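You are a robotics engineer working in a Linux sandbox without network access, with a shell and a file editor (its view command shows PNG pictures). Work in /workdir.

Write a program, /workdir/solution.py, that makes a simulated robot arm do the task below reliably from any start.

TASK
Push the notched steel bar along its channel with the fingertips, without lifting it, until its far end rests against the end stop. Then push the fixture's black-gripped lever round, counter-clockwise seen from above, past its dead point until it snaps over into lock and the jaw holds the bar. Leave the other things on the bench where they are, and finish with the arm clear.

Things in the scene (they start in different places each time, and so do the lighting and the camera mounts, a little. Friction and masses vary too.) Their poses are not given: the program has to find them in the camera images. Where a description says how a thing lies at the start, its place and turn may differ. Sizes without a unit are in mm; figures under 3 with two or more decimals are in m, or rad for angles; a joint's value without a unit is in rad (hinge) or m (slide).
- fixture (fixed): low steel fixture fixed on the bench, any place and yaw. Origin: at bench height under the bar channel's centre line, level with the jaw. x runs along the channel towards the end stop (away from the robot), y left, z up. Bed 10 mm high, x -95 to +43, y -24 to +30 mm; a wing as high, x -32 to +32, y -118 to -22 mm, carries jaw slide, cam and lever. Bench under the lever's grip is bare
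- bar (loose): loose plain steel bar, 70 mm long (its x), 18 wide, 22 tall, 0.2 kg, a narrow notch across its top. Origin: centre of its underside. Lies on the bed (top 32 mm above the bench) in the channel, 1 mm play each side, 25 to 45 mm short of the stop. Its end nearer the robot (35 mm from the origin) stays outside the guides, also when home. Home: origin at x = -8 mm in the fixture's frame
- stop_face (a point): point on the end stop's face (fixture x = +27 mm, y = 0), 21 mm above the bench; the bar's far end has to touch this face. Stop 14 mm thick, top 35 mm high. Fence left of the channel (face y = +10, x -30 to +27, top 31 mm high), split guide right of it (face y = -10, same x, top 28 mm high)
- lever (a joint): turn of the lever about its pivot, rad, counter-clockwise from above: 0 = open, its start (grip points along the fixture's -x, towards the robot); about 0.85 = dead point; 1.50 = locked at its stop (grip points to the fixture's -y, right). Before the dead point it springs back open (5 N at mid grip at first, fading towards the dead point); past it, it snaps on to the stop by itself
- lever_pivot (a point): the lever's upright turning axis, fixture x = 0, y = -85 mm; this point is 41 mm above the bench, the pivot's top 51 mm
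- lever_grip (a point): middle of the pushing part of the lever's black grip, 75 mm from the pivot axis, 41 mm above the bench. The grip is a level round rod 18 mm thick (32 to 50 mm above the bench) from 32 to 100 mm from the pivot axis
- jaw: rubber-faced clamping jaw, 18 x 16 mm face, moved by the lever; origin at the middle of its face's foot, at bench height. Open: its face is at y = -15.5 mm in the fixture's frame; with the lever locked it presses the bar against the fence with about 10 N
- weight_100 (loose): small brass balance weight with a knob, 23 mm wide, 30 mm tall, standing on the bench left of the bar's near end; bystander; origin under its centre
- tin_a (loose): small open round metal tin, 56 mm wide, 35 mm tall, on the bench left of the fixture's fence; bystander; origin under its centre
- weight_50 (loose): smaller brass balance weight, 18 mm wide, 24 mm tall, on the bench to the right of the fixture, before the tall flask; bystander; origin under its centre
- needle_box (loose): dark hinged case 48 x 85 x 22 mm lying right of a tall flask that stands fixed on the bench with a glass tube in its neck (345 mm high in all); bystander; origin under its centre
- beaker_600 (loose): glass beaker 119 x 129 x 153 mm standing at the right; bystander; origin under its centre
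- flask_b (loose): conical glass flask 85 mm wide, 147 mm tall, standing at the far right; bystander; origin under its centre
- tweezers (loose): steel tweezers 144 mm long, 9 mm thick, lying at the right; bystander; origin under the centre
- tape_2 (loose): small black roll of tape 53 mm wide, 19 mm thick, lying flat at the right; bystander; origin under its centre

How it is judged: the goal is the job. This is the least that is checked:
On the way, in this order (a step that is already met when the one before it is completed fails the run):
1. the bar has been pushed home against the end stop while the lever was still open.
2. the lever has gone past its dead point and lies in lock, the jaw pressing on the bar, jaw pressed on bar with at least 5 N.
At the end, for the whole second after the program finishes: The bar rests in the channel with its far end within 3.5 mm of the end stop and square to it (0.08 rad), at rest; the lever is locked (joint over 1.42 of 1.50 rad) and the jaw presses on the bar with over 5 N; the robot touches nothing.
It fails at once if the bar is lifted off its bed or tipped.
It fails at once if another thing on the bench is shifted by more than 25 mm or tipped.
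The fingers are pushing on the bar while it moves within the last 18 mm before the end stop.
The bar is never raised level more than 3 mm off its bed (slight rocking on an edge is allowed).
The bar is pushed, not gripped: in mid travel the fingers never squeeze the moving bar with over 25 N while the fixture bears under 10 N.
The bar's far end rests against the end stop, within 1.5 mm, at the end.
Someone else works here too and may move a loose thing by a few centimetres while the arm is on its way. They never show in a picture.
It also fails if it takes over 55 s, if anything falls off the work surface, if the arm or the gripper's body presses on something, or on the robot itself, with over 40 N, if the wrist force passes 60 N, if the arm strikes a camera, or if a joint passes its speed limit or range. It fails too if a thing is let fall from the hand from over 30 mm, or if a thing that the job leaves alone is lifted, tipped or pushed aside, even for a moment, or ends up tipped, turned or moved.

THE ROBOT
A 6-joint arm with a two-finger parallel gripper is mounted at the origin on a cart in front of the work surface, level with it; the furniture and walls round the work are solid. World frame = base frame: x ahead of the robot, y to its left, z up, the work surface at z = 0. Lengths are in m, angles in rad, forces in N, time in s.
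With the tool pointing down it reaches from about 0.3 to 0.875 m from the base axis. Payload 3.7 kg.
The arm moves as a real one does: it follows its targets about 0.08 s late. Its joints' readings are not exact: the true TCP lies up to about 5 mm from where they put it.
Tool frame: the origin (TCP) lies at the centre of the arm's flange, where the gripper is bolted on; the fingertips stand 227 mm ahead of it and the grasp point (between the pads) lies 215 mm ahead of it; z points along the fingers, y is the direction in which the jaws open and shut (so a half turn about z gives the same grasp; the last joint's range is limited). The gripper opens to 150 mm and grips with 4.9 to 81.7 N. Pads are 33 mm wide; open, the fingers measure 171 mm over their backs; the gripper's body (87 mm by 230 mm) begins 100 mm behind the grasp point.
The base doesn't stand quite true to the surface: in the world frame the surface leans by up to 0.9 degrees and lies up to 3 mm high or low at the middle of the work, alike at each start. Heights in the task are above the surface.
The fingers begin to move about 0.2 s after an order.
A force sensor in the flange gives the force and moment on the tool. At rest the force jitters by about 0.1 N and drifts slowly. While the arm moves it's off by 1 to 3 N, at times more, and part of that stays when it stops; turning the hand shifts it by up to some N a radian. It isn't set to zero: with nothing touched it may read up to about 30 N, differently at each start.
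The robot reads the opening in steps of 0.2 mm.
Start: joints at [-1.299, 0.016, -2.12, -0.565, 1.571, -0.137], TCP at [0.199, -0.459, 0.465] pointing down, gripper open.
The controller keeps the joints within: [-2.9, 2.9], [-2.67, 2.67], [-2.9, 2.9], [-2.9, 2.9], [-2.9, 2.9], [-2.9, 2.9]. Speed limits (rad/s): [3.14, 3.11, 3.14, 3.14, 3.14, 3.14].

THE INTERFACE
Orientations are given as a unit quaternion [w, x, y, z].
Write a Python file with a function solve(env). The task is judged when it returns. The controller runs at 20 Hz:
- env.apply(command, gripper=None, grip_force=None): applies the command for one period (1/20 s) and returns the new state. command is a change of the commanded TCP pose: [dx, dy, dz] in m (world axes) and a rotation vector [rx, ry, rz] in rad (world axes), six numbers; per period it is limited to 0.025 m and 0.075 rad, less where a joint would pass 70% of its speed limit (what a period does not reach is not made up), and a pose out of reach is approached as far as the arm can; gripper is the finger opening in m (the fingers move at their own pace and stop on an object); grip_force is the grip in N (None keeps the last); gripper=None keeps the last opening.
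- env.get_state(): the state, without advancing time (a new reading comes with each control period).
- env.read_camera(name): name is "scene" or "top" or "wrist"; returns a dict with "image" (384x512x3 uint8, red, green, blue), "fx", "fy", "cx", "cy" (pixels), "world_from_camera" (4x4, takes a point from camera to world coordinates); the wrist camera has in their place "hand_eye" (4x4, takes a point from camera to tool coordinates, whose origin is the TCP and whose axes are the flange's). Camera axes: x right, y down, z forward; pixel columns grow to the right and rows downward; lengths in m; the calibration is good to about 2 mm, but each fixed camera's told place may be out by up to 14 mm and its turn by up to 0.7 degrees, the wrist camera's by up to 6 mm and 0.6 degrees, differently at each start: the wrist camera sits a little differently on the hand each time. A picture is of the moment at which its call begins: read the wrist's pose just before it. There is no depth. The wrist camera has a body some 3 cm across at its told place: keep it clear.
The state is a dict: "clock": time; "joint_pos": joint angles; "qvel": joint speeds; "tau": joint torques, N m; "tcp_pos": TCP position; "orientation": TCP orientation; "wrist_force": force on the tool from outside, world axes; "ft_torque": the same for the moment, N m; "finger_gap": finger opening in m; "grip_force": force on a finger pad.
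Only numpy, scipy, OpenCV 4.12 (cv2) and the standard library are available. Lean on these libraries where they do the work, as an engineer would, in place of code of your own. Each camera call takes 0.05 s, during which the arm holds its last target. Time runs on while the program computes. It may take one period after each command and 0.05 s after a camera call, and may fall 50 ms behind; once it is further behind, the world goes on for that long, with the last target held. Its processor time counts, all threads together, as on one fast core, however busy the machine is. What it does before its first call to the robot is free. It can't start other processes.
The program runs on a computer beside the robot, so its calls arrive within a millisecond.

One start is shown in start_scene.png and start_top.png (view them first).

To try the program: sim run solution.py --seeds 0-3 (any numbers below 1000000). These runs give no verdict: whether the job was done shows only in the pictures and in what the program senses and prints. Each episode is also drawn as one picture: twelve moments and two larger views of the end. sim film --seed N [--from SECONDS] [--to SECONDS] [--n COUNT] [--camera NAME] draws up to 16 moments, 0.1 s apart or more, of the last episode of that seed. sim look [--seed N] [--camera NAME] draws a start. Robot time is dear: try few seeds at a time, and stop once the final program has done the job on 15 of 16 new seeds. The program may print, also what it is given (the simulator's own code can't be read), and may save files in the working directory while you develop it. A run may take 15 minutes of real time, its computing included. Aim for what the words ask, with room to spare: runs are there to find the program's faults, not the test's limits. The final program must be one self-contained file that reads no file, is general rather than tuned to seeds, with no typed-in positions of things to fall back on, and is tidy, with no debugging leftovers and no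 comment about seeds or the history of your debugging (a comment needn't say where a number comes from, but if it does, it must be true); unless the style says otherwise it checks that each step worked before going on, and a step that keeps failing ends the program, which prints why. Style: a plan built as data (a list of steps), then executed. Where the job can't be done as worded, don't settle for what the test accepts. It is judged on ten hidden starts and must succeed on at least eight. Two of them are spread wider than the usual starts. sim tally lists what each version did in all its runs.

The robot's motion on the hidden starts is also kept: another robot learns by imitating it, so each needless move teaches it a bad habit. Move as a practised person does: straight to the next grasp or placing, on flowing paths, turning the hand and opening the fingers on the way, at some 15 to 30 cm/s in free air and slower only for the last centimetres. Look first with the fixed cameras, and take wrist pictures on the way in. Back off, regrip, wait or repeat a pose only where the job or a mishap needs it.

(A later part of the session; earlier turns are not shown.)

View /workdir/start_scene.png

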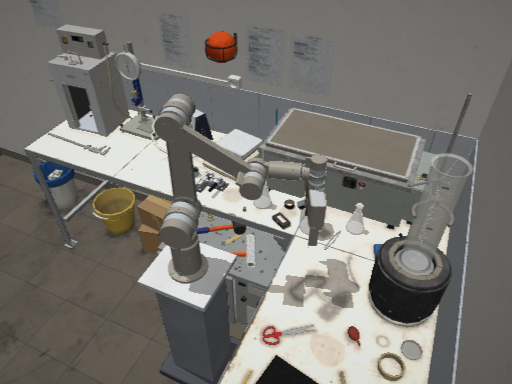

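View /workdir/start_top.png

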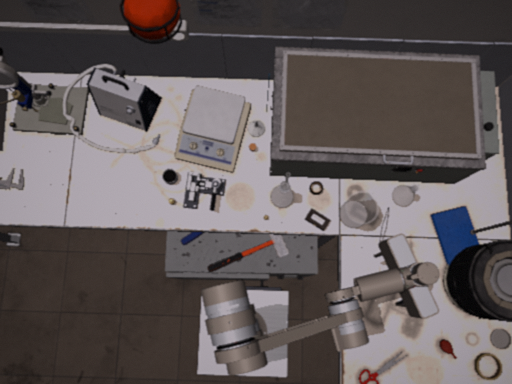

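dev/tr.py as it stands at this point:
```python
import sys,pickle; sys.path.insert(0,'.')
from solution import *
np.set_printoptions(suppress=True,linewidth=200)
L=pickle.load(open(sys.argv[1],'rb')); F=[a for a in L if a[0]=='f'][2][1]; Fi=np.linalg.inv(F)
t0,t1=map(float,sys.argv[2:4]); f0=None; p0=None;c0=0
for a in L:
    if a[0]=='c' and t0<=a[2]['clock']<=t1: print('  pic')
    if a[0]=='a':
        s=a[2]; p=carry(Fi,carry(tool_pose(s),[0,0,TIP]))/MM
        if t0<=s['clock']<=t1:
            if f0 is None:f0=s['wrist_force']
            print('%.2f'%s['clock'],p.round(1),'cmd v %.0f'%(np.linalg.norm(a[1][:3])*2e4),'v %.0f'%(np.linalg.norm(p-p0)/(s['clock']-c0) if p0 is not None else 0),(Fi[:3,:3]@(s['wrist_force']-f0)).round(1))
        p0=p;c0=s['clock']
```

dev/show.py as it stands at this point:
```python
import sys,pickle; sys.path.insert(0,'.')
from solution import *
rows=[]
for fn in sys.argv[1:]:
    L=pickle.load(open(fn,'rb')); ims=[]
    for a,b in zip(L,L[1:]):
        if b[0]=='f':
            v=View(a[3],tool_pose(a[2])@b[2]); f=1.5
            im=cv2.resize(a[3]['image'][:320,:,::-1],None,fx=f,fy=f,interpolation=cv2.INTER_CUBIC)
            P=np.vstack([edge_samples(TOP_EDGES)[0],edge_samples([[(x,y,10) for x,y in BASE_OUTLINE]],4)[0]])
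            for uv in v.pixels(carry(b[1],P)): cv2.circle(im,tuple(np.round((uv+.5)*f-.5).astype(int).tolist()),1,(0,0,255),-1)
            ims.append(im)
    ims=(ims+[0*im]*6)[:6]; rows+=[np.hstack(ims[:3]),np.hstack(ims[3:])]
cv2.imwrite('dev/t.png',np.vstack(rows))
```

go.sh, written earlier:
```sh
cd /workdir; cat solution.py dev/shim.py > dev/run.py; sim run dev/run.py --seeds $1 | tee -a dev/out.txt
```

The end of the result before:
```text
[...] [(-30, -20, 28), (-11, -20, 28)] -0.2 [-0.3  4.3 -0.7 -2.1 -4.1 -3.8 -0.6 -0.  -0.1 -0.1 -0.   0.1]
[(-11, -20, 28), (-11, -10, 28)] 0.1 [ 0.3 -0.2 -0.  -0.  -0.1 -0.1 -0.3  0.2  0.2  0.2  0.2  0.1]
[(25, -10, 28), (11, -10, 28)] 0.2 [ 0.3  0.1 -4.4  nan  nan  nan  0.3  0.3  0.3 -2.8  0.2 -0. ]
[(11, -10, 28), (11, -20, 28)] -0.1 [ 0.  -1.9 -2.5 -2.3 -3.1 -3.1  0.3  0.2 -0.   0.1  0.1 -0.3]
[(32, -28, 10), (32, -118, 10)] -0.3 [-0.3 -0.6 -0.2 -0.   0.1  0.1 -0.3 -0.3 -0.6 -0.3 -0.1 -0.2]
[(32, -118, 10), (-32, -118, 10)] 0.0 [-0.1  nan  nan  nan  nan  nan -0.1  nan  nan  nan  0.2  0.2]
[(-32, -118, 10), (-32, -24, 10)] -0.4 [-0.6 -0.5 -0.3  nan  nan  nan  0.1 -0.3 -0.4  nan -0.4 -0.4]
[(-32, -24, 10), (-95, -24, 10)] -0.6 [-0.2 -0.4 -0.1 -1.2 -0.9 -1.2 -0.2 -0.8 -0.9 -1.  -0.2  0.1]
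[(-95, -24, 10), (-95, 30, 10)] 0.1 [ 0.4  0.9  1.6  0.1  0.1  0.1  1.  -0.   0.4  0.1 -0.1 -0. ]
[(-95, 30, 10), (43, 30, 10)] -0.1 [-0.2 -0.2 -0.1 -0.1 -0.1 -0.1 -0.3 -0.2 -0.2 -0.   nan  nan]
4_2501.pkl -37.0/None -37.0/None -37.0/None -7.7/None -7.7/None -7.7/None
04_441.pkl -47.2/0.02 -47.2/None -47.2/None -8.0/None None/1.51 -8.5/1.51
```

```bash
cd /workdir; mkdir -p dev/old; mv dev/logs/* dev/old/; sh dev/go.sh 0,2,3,4 2>&1
```

```text
seed 0: ran (9.37 s, 0.07 s of it while the program computed)
  peaks (forces smoothed over 0.04 s; joint_speed as a share of its limit): {'wrist_N': 9.51, 'joint_speed': 0.33}
  printed:
    look t=3.07 tip [-85.6 -44.8 203.1] fix [517.8 208.1  -4.7] [ -0.    1.4 -30.6] True bar -36.5 60ms
    look t=3.47 tip [-96.7  -7.9 126.6] fix [518.4 207.1  -3.9] [ -0.7   1.9 -30.8] True bar -37.0 37ms
    look t=3.82 tip [-96.8   1.8  74.5] fix [520.  205.6  -7.3] [ -0.2   1.3 -30.5] True bar -37.2 27ms
    look t=5.42 tip [-53.9  -0.2  15.4] fix [519.  206.4  -3.8] [ -1.1   2.  -30.7] True bar -7.5 27ms
    look t=7.37 tip [ -48.3 -128.2   49.2] fix [519.3 208.7  -3.4] [  0.    2.2 -30.6] True bar None 42ms
    lever 1.5
    look t=8.02 tip [ -45.5 -125.8  150.6] fix [518.1 209.   -3.7] [  0.1   2.4 -30.6] True bar -8.5 37ms
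    lever 1.5
    Done: the bar is against the stop and the lever is locked.
    /workdir/dev/logs/1799216524_2501.pkl
seed 2: ran (9.95 s)
  peaks (forces smoothed over 0.04 s; joint_speed as a share of its limit): {'wrist_N': 7.15, 'joint_speed': 0.26}
  printed:
    look t=3.50 tip [-85.8 -38.4 197.3] fix [523.6 350.2  -4.3] [ -1.2   2.1 -27.6] True bar -41.2 101ms
    look t=3.90 tip [-99.2  -3.9 128.3] fix [524.2 348.6  -3.9] [ -1.    1.8 -27.8] True bar -41.5 70ms
    look t=4.25 tip [-99.1   1.1  71.6] fix [525.  348.4  -3. ] [ -0.4   0.6 -27.7] True bar -41.2 59ms
    look t=6.00 tip [-53.8   0.3  16.8] fix [524.1 348.8  -0.4] [ -1.1   0.9 -27.9] True bar -8.0 34ms
    look t=7.95 tip [ -47.1 -127.8   49.9] fix [523.8 350.6  -0.4] [  0.    1.3 -28.1] True bar -8.0 41ms
    lever 1.51
    look t=8.60 tip [ -42.4 -125.6  148.9] fix [523.6 350.3   2. ] [ -0.1   0.1 -28.1] True bar -8.2 28ms
    lever 1.52
    Done: the bar is against the stop and the lever is locked.
    /workdir/dev/logs/1799216531_192.pkl
seed 3: ran (9.38 s, 0.08 s of it while the program computed)
  peaks (forces smoothed over 0.04 s; joint_speed as a share of its limit): {'wrist_N': 9.78, 'joint_speed': 0.35}
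  printed:
    look t=2.83 tip [-98.6 -60.4 206.6] fix [523.6 158.8  -5.7] [  0.1   1.  -11.2] True bar -51.2 59ms
    look t=3.23 tip [-109.3   -7.8  127.1] fix [524.7 157.7  -5.8] [  0.    1.2 -11.3] True bar -51.2 44ms
    look t=3.58 tip [-111.4    0.6   68.1] fix [525.5 157.3  -5.9] [ -0.1   2.1 -11.3] True bar -52.0 36ms
    look t=5.43 tip [-55.    0.2  19.4] fix [525.5 157.3  -5.9] [ -0.1   2.1 -11.3] True bar -8.0 41ms
    look t=7.38 tip [ -47.4 -128.5   45.4] fix [524.5 159.6  -3.9] [  0.    2.  -11.3] True bar None 56ms
    lever 1.51
    look t=8.03 tip [ -43.8 -127.6  149.6] fix [523.7 159.6  -3.5] [  0.1   1.9 -11.3] True bar -8.2 38ms
    lever 1.5
    Done: the bar is against the stop and the lever is locked.
    /workdir/dev/logs/1799216528_2104.pkl
seed 4: ran (10.07 s, 0.07 s of it while the program computed)
  peaks (forces smoothed over 0.04 s; joint_speed as a share of its limit): {'wrist_N': 7.2, 'joint_speed': 0.26}
  printed:
    look t=3.62 tip [-101.2  -54.7  196.5] fix [565.9 370.4  -2.6] [ -0.1   1.5 -28.3] True bar -41.0 62ms
    look t=4.03 tip [-101.3   -8.3  128. ] fix [566.7 369.7  -2.3] [ -0.5   1.4 -28.4] True bar -41.0 38ms
    look t=4.38 tip [-99.5  -0.3  73.1] fix [567.9 368.9  -2.7] [ -0.9   0.3 -28.4] True bar -41.0 46ms
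    look t=6.12 tip [-53.9   0.1  16.5] fix [567.3 369.7  -0.3] [ -1.2   1.1 -28.3] True bar -8.0 41ms
    look t=8.07 tip [ -46.9 -127.3   51.1] fix [566.9 371.3  -1.2] [  0.    1.6 -28.6] True bar None 40ms
    lever 1.51
    look t=8.72 tip [ -45.8 -125.2  149.9] fix [566.  371.5  -0.7] [ -0.1   1.6 -28.3] True bar -8.2 31ms
    lever 1.5
    Done: the bar is against the stop and the lever is locked.
    /workdir/dev/logs/1799216531_5587.pkl
seed 0 drawn, picture: /workdir/pics/film_15_0.png
seed 2 drawn, picture: /workdir/pics/film_15_2.png
seed 3 drawn, picture: /workdir/pics/film_15_3.png
seed 4 drawn, picture: /workdir/pics/film_15_4.png
4 run
```

View /workdir/pics/film_15_3.png

```bash
cd /workdir; python3 dev/tr.py dev/logs/*_2104.pkl 2.5 20; python3 dev/show.py dev/logs/*_192.pkl dev/logs/*_5587.pkl
```

View /workdir/dev/t.png

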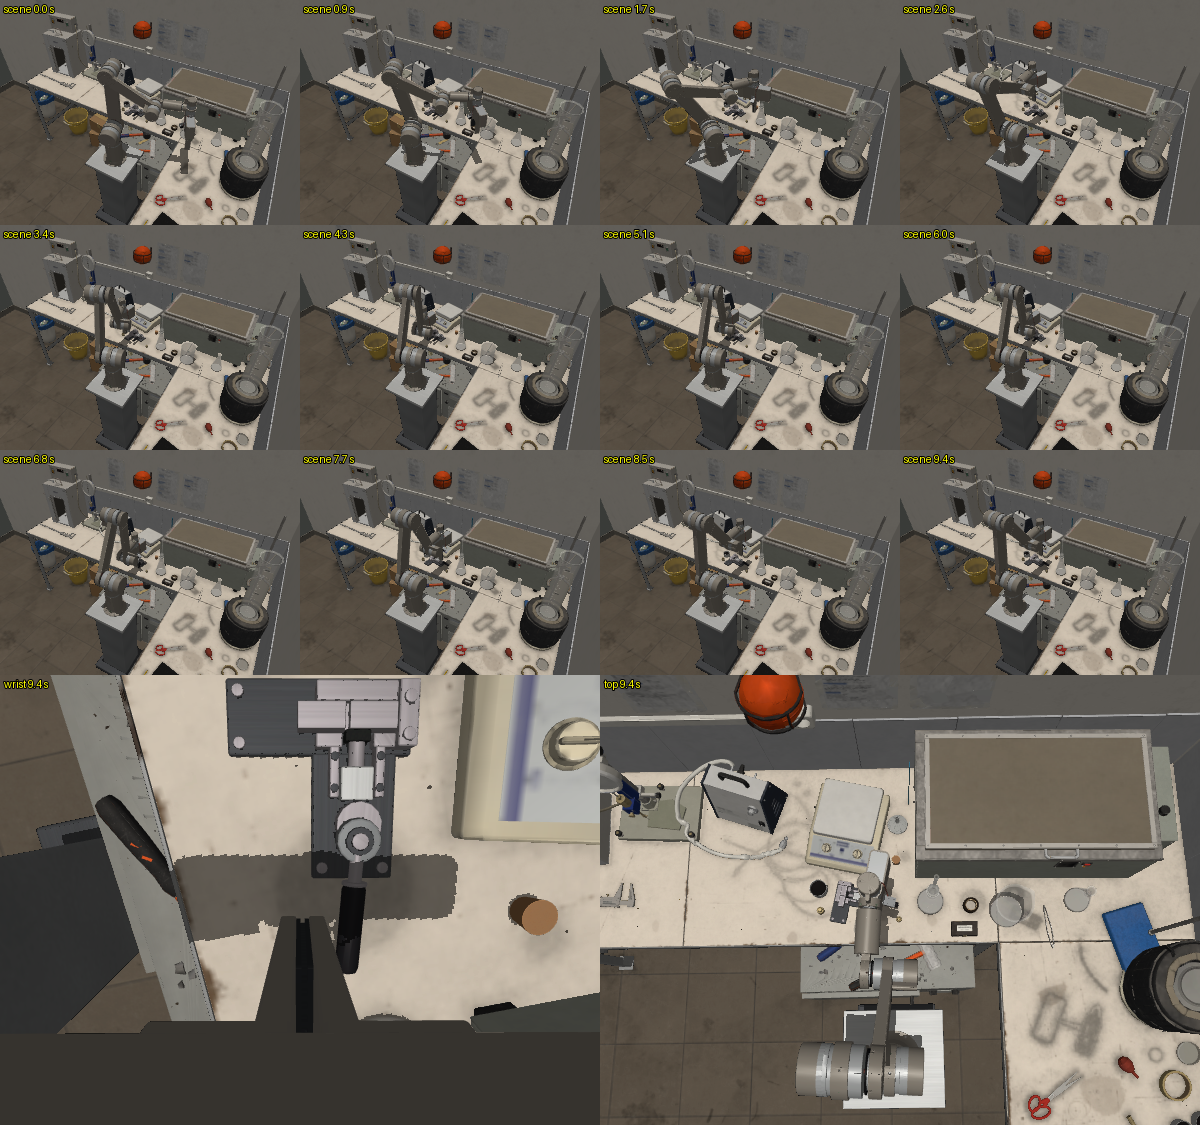

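```text
2.53 [-113.2 -128.2  234.1] cmd v 257 v 261 [0. 0. 0.]
2.58 [-112.  -116.   230.2] cmd v 254 v 258 [ 0.9  0.4 -1.9]
2.63 [-110.7 -104.   226. ] cmd v 251 v 255 [ 1.5  0.4 -1.3]
2.68 [-109.4  -92.4  221.3] cmd v 247 v 252 [ 0.5  0.2 -1.7]
2.73 [-107.9  -81.1  216.4] cmd v 244 v 248 [ 1.1  0.9 -0.1]
2.78 [-106.4  -70.3  210.9] cmd v 240 v 244 [ 0.9 -0.6 -0.2]
2.83 [-104.8  -60.   204.5] cmd v 351 v 246 [ 0.4 -0.1  1. ]
  pic
2.93 [-104.2  -43.   187.5] cmd v 387 v 240 [ 0.3 -0.7 -2.1]
2.98 [-103.5  -35.2  180.2] cmd v 269 v 213 [ 1.5 -0.6  0.7]
3.03 [-104.2  -26.8  170.3] cmd v 250 v 261 [ 1.1  0.6 -0. ]
3.08 [-106.9  -20.2  158.4] cmd v 232 v 279 [-0.7  0.6 -1.6]
3.13 [-109.6  -15.2  146.5] cmd v 216 v 263 [-0.2  0.2 -1.1]
3.18 [-111.5  -11.3  135.5] cmd v 203 v 236 [-0.1  0.8 -1.4]
3.23 [-112.3   -8.   125.4] cmd v 280 v 214 [-0.  -0.4 -0.6]
  pic
3.33 [-114.1   -4.1  105.5] cmd v 259 v 203 [ 0.1 -0.8 -2.5]
3.38 [-112.9   -2.2   99. ] cmd v 160 v 137 [-0.2 -0.3 -0.1]
3.43 [-111.7   -0.5   91.4] cmd v 151 v 158 [-0.1  0.4  0.3]
3.48 [-111.7    0.2   82.9] cmd v 141 v 170 [ 1.   0.8 -0.5]
3.53 [-111.7    0.5   75.1] cmd v 131 v 158 [ 0.2  0.5 -0.9]
3.58 [-111.4    0.6   68.1] cmd v 179 v 141 [-0.5  0.3 -0.9]
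  pic
3.68 [-112.     0.2   54.9] cmd v 154 v 131 [ 0.3 -0.4 -1.8]
3.73 [-111.2    0.5   50.9] cmd v 89 v 82 [0.5 0.7 0.3]
3.78 [-110.4    0.8   46.5] cmd v 83 v 90 [ 1.  -0.   0.2]
3.83 [-110.3    0.8   41.8] cmd v 77 v 94 [ 0.6  0.8 -1. ]
3.88 [-110.2    0.8   37.6] cmd v 72 v 85 [ 0.5  0.5 -0.7]
3.93 [-110.1    0.8   33.9] cmd v 66 v 75 [ 1.   0.5 -0.5]
3.98 [-109.9    0.8   30.4] cmd v 61 v 69 [ 0.4  0.1 -0.5]
4.03 [-109.6    0.9   27.3] cmd v 55 v 64 [ 0.6  0.2 -0.5]
4.08 [-109.2    0.8   24.2] cmd v 49 v 62 [-0.7  0.4 -0.1]
4.13 [-108.2    0.5   21.6] cmd v 45 v 56 [ 0.2 -0.1 -1.1]
4.18 [-106.3    0.4   20. ] cmd v 41 v 50 [ 0.5  0.6 -2.1]
4.23 [-103.4    0.6   19.8] cmd v 49 v 58 [ 0.5  0.4 -0.8]
4.28 [-100.4    0.7   20.1] cmd v 50 v 61 [ 0.2  0.4 -0.7]
4.33 [-97.6   0.7  20.3] cmd v 50 v 56 [-1.2 -1.2 -1.4]
4.38 [-94.9   0.7  20.5] cmd v 50 v 54 [-0.7 -0.5 -0.9]
4.43 [-92.3   0.6  20.6] cmd v 50 v 52 [-0.9 -0.1  0. ]
4.48 [-89.7   0.6  20.5] cmd v 50 v 52 [-0.6  0.5  0.5]
4.53 [-87.2   0.5  20.4] cmd v 50 v 50 [-0.9 -0.  -0.4]
4.58 [-84.7   0.4  20.3] cmd v 50 v 49 [-0.5  0.1  0.3]
4.63 [-82.3   0.4  20.1] cmd v 50 v 49 [-0.8  1.  -0.1]
4.68 [-79.8   0.3  20. ] cmd v 50 v 49 [-0.6  0.3 -0.4]
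4.73 [-77.3   0.3  19.9] cmd v 50 v 49 [-0.7  0.6 -0.3]
4.78 [-74.9   0.3  19.8] cmd v 50 v 50 [-0.6 -0.1 -0.2]
4.83 [-72.4   0.2  19.8] cmd v 50 v 50 [-0.9  1.3 -0.1]
4.88 [-69.9   0.2  19.7] cmd v 50 v 50 [-0.7  0.6 -0.1]
4.93 [-67.3   0.2  19.7] cmd v 50 v 50 [-0.3  0.2 -0.8]
4.98 [-64.8   0.2  19.7] cmd v 49 v 50 [-1.2  0.3 -1.1]
5.03 [-62.4   0.2  19.7] cmd v 40 v 49 [ 0.2  0.3 -1. ]
5.08 [-60.1   0.2  19.7] cmd v 28 v 45 [ 0.8 -0.1 -0.1]
5.13 [-58.3   0.2  19.8] cmd v 20 v 36 [ 0.7  0.2 -0.4]
5.18 [-57.    0.2  19.7] cmd v 14 v 25 [ 0.1  0.4 -1. ]
5.23 [-56.3   0.2  19.7] cmd v 12 v 15 [-0.1  0.6 -0.8]
5.28 [-55.8   0.2  19.6] cmd v 11 v 10 [-0.1  0.7 -1.1]
5.33 [-55.3   0.1  19.6] cmd v 10 v 9 [-0.1  0.8 -0.5]
5.38 [-55.    0.2  19.5] cmd v 10 v 6 [-9.8 -1.4  9.3]
5.43 [-55.    0.2  19.4] cmd v 30 v 2 [-6.7 -0.5  5.9]
  pic
5.53 [-55.2  -0.   19.3] cmd v 16 v 3 [ 0.7  0.6 -1.4]
5.58 [-55.4  -0.2  19.4] cmd v 45 v 6 [ 1.2  0.6 -1. ]
5.63 [-56.7  -0.5  19.2] cmd v 75 v 26 [ 1.8  0.4 -1.2]
5.68 [-59.6  -1.3  19.3] cmd v 104 v 59 [ 1.3  0.7 -0.7]
5.73 [-63.8  -3.1  19.8] cmd v 125 v 93 [ 0.9  1.2 -0.1]
5.78 [-68.6  -6.4  21. ] cmd v 131 v 119 [ 1.   0.8 -1.5]
5.83 [-72.6 -11.2  22.9] cmd v 136 v 131 [ 0.3  0.7 -1.6]
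5.88 [-75.2 -16.9  25.4] cmd v 137 v 136 [-0.7  1.7 -1.8]
5.93 [-76.7 -23.   28.1] cmd v 131 v 138 [ 0.3  1.2 -0.3]
5.98 [-77.5 -29.4  30.4] cmd v 118 v 136 [0.1 0.9 0.1]
6.03 [-78.  -35.5  31.9] cmd v 100 v 127 [-0.1  0.5 -0.4]
6.08 [-78.1 -41.1  32.4] cmd v 82 v 113 [ 0.6  0.3 -1.2]
6.13 [-78.1 -45.9  32.2] cmd v 68 v 96 [ 0.4  0.1 -0.8]
6.18 [-78.1 -49.8  32. ] cmd v 58 v 78 [ 1.1  0.1 -0.6]
6.23 [-78.1 -52.9  31.8] cmd v 51 v 63 [-0.1 -0.2 -0.3]
6.28 [-78.1 -55.6  31.7] cmd v 51 v 53 [ 1.   0.4 -0.5]
6.33 [-78.2 -57.2  31.7] cmd v 56 v 33 [ 0.9  5.2 -1.1]
6.38 [-78.4 -59.1  31.7] cmd v 66 v 39 [ 0.4  7.4 -0.5]
6.43 [-78.5 -62.   31.7] cmd v 78 v 57 [0.8 6.2 0.1]
6.48 [-78.7 -65.4  31.7] cmd v 87 v 68 [ 0.2  7.1 -0.4]
6.53 [-78.7 -69.4  31.6] cmd v 89 v 80 [-0.2  7.2 -0. ]
6.58 [-78.6 -73.7  31.5] cmd v 89 v 87 [-0.3  6.8 -0.1]
6.63 [-78.  -78.2  31.5] cmd v 89 v 90 [ 0.7  8.1 -0.1]
6.68 [-77.1 -82.7  31.5] cmd v 89 v 91 [-0.3  6.4 -0.5]
6.73 [-75.9 -87.   31.5] cmd v 89 v 91 [ 0.7  6.1 -0.6]
6.78 [-74.4 -91.4  31.5] cmd v 89 v 92 [-0.9  4.5 -1.3]
6.83 [-72.7 -95.8  31.6] cmd v 89 v 95 [ 0.3  4.7 -1.4]
6.88 [ -70.8 -100.2   31.8] cmd v 89 v 95 [ 0.7  4.3 -2.8]
6.93 [ -68.5 -104.4   31.9] cmd v 89 v 97 [ 0.4  3.2 -1.8]
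6.98 [ -65.9 -108.5   32.1] cmd v 89 v 96 [ 0.6  2.6 -1.3]
7.03 [ -62.9 -112.3   32.2] cmd v 89 v 97 [-0.3  1.3 -0.9]
7.08 [ -59.8 -115.8   32.2] cmd v 89 v 94 [ 0.6  0.3 -0.6]
7.13 [ -56.4 -119.1   32.2] cmd v 89 v 93 [ 1.   0.4 -2.2]
7.18 [ -53.2 -122.    32.1] cmd v 91 v 86 [ 0.8  0.4 -0.7]
7.23 [ -51.4 -124.3   32.6] cmd v 102 v 60 [ 1.8 -0.4 -2.4]
7.28 [ -50.4 -125.7   35.5] cmd v 113 v 67 [ 1.  -0.5 -2.2]
7.33 [ -49.6 -126.3   40.6] cmd v 125 v 104 [-0.3 -0.5 -1.2]
7.38 [ -49.1 -126.6   46.9] cmd v 216 v 126 [ 0.5  0.1 -1.9]
  pic
7.48 [ -47.1 -126.5   62.5] cmd v 253 v 157 [ 1.5  0.4 -0.3]
7.53 [ -48.2 -126.7   68.7] cmd v 199 v 127 [ 1.9  0.2 -2.4]
7.58 [ -49.3 -126.8   77.3] cmd v 199 v 173 [ 0.4 -0.3 -2.4]
7.63 [ -48.8 -126.7   88. ] cmd v 199 v 214 [ 0.7  0.6 -1.4]
7.68 [ -48.2 -126.6   99. ] cmd v 199 v 219 [-0.2  0.1 -0.9]
7.73 [ -47.8 -126.5  109.5] cmd v 192 v 210 [ 0.9 -0.4 -0.8]
7.78 [ -47.7 -126.4  119.5] cmd v 164 v 201 [ 0.1 -0.5 -0.9]
7.83 [ -47.3 -126.3  128.9] cmd v 134 v 188 [ 1.2 -0.3 -0.5]
7.88 [ -47.  -126.3  137.1] cmd v 104 v 163 [ 0.7 -0.   0.2]
7.93 [ -46.8 -126.2  143.5] cmd v 75 v 129 [0.2 0.6 0.5]
7.98 [ -46.7 -126.2  148.2] cmd v 45 v 94 [-0.1  0.3 -0.4]
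8.03 [ -46.8 -126.2  151.3] cmd v 16 v 61 [ 0.6 -0.1  0.1]
  pic
```

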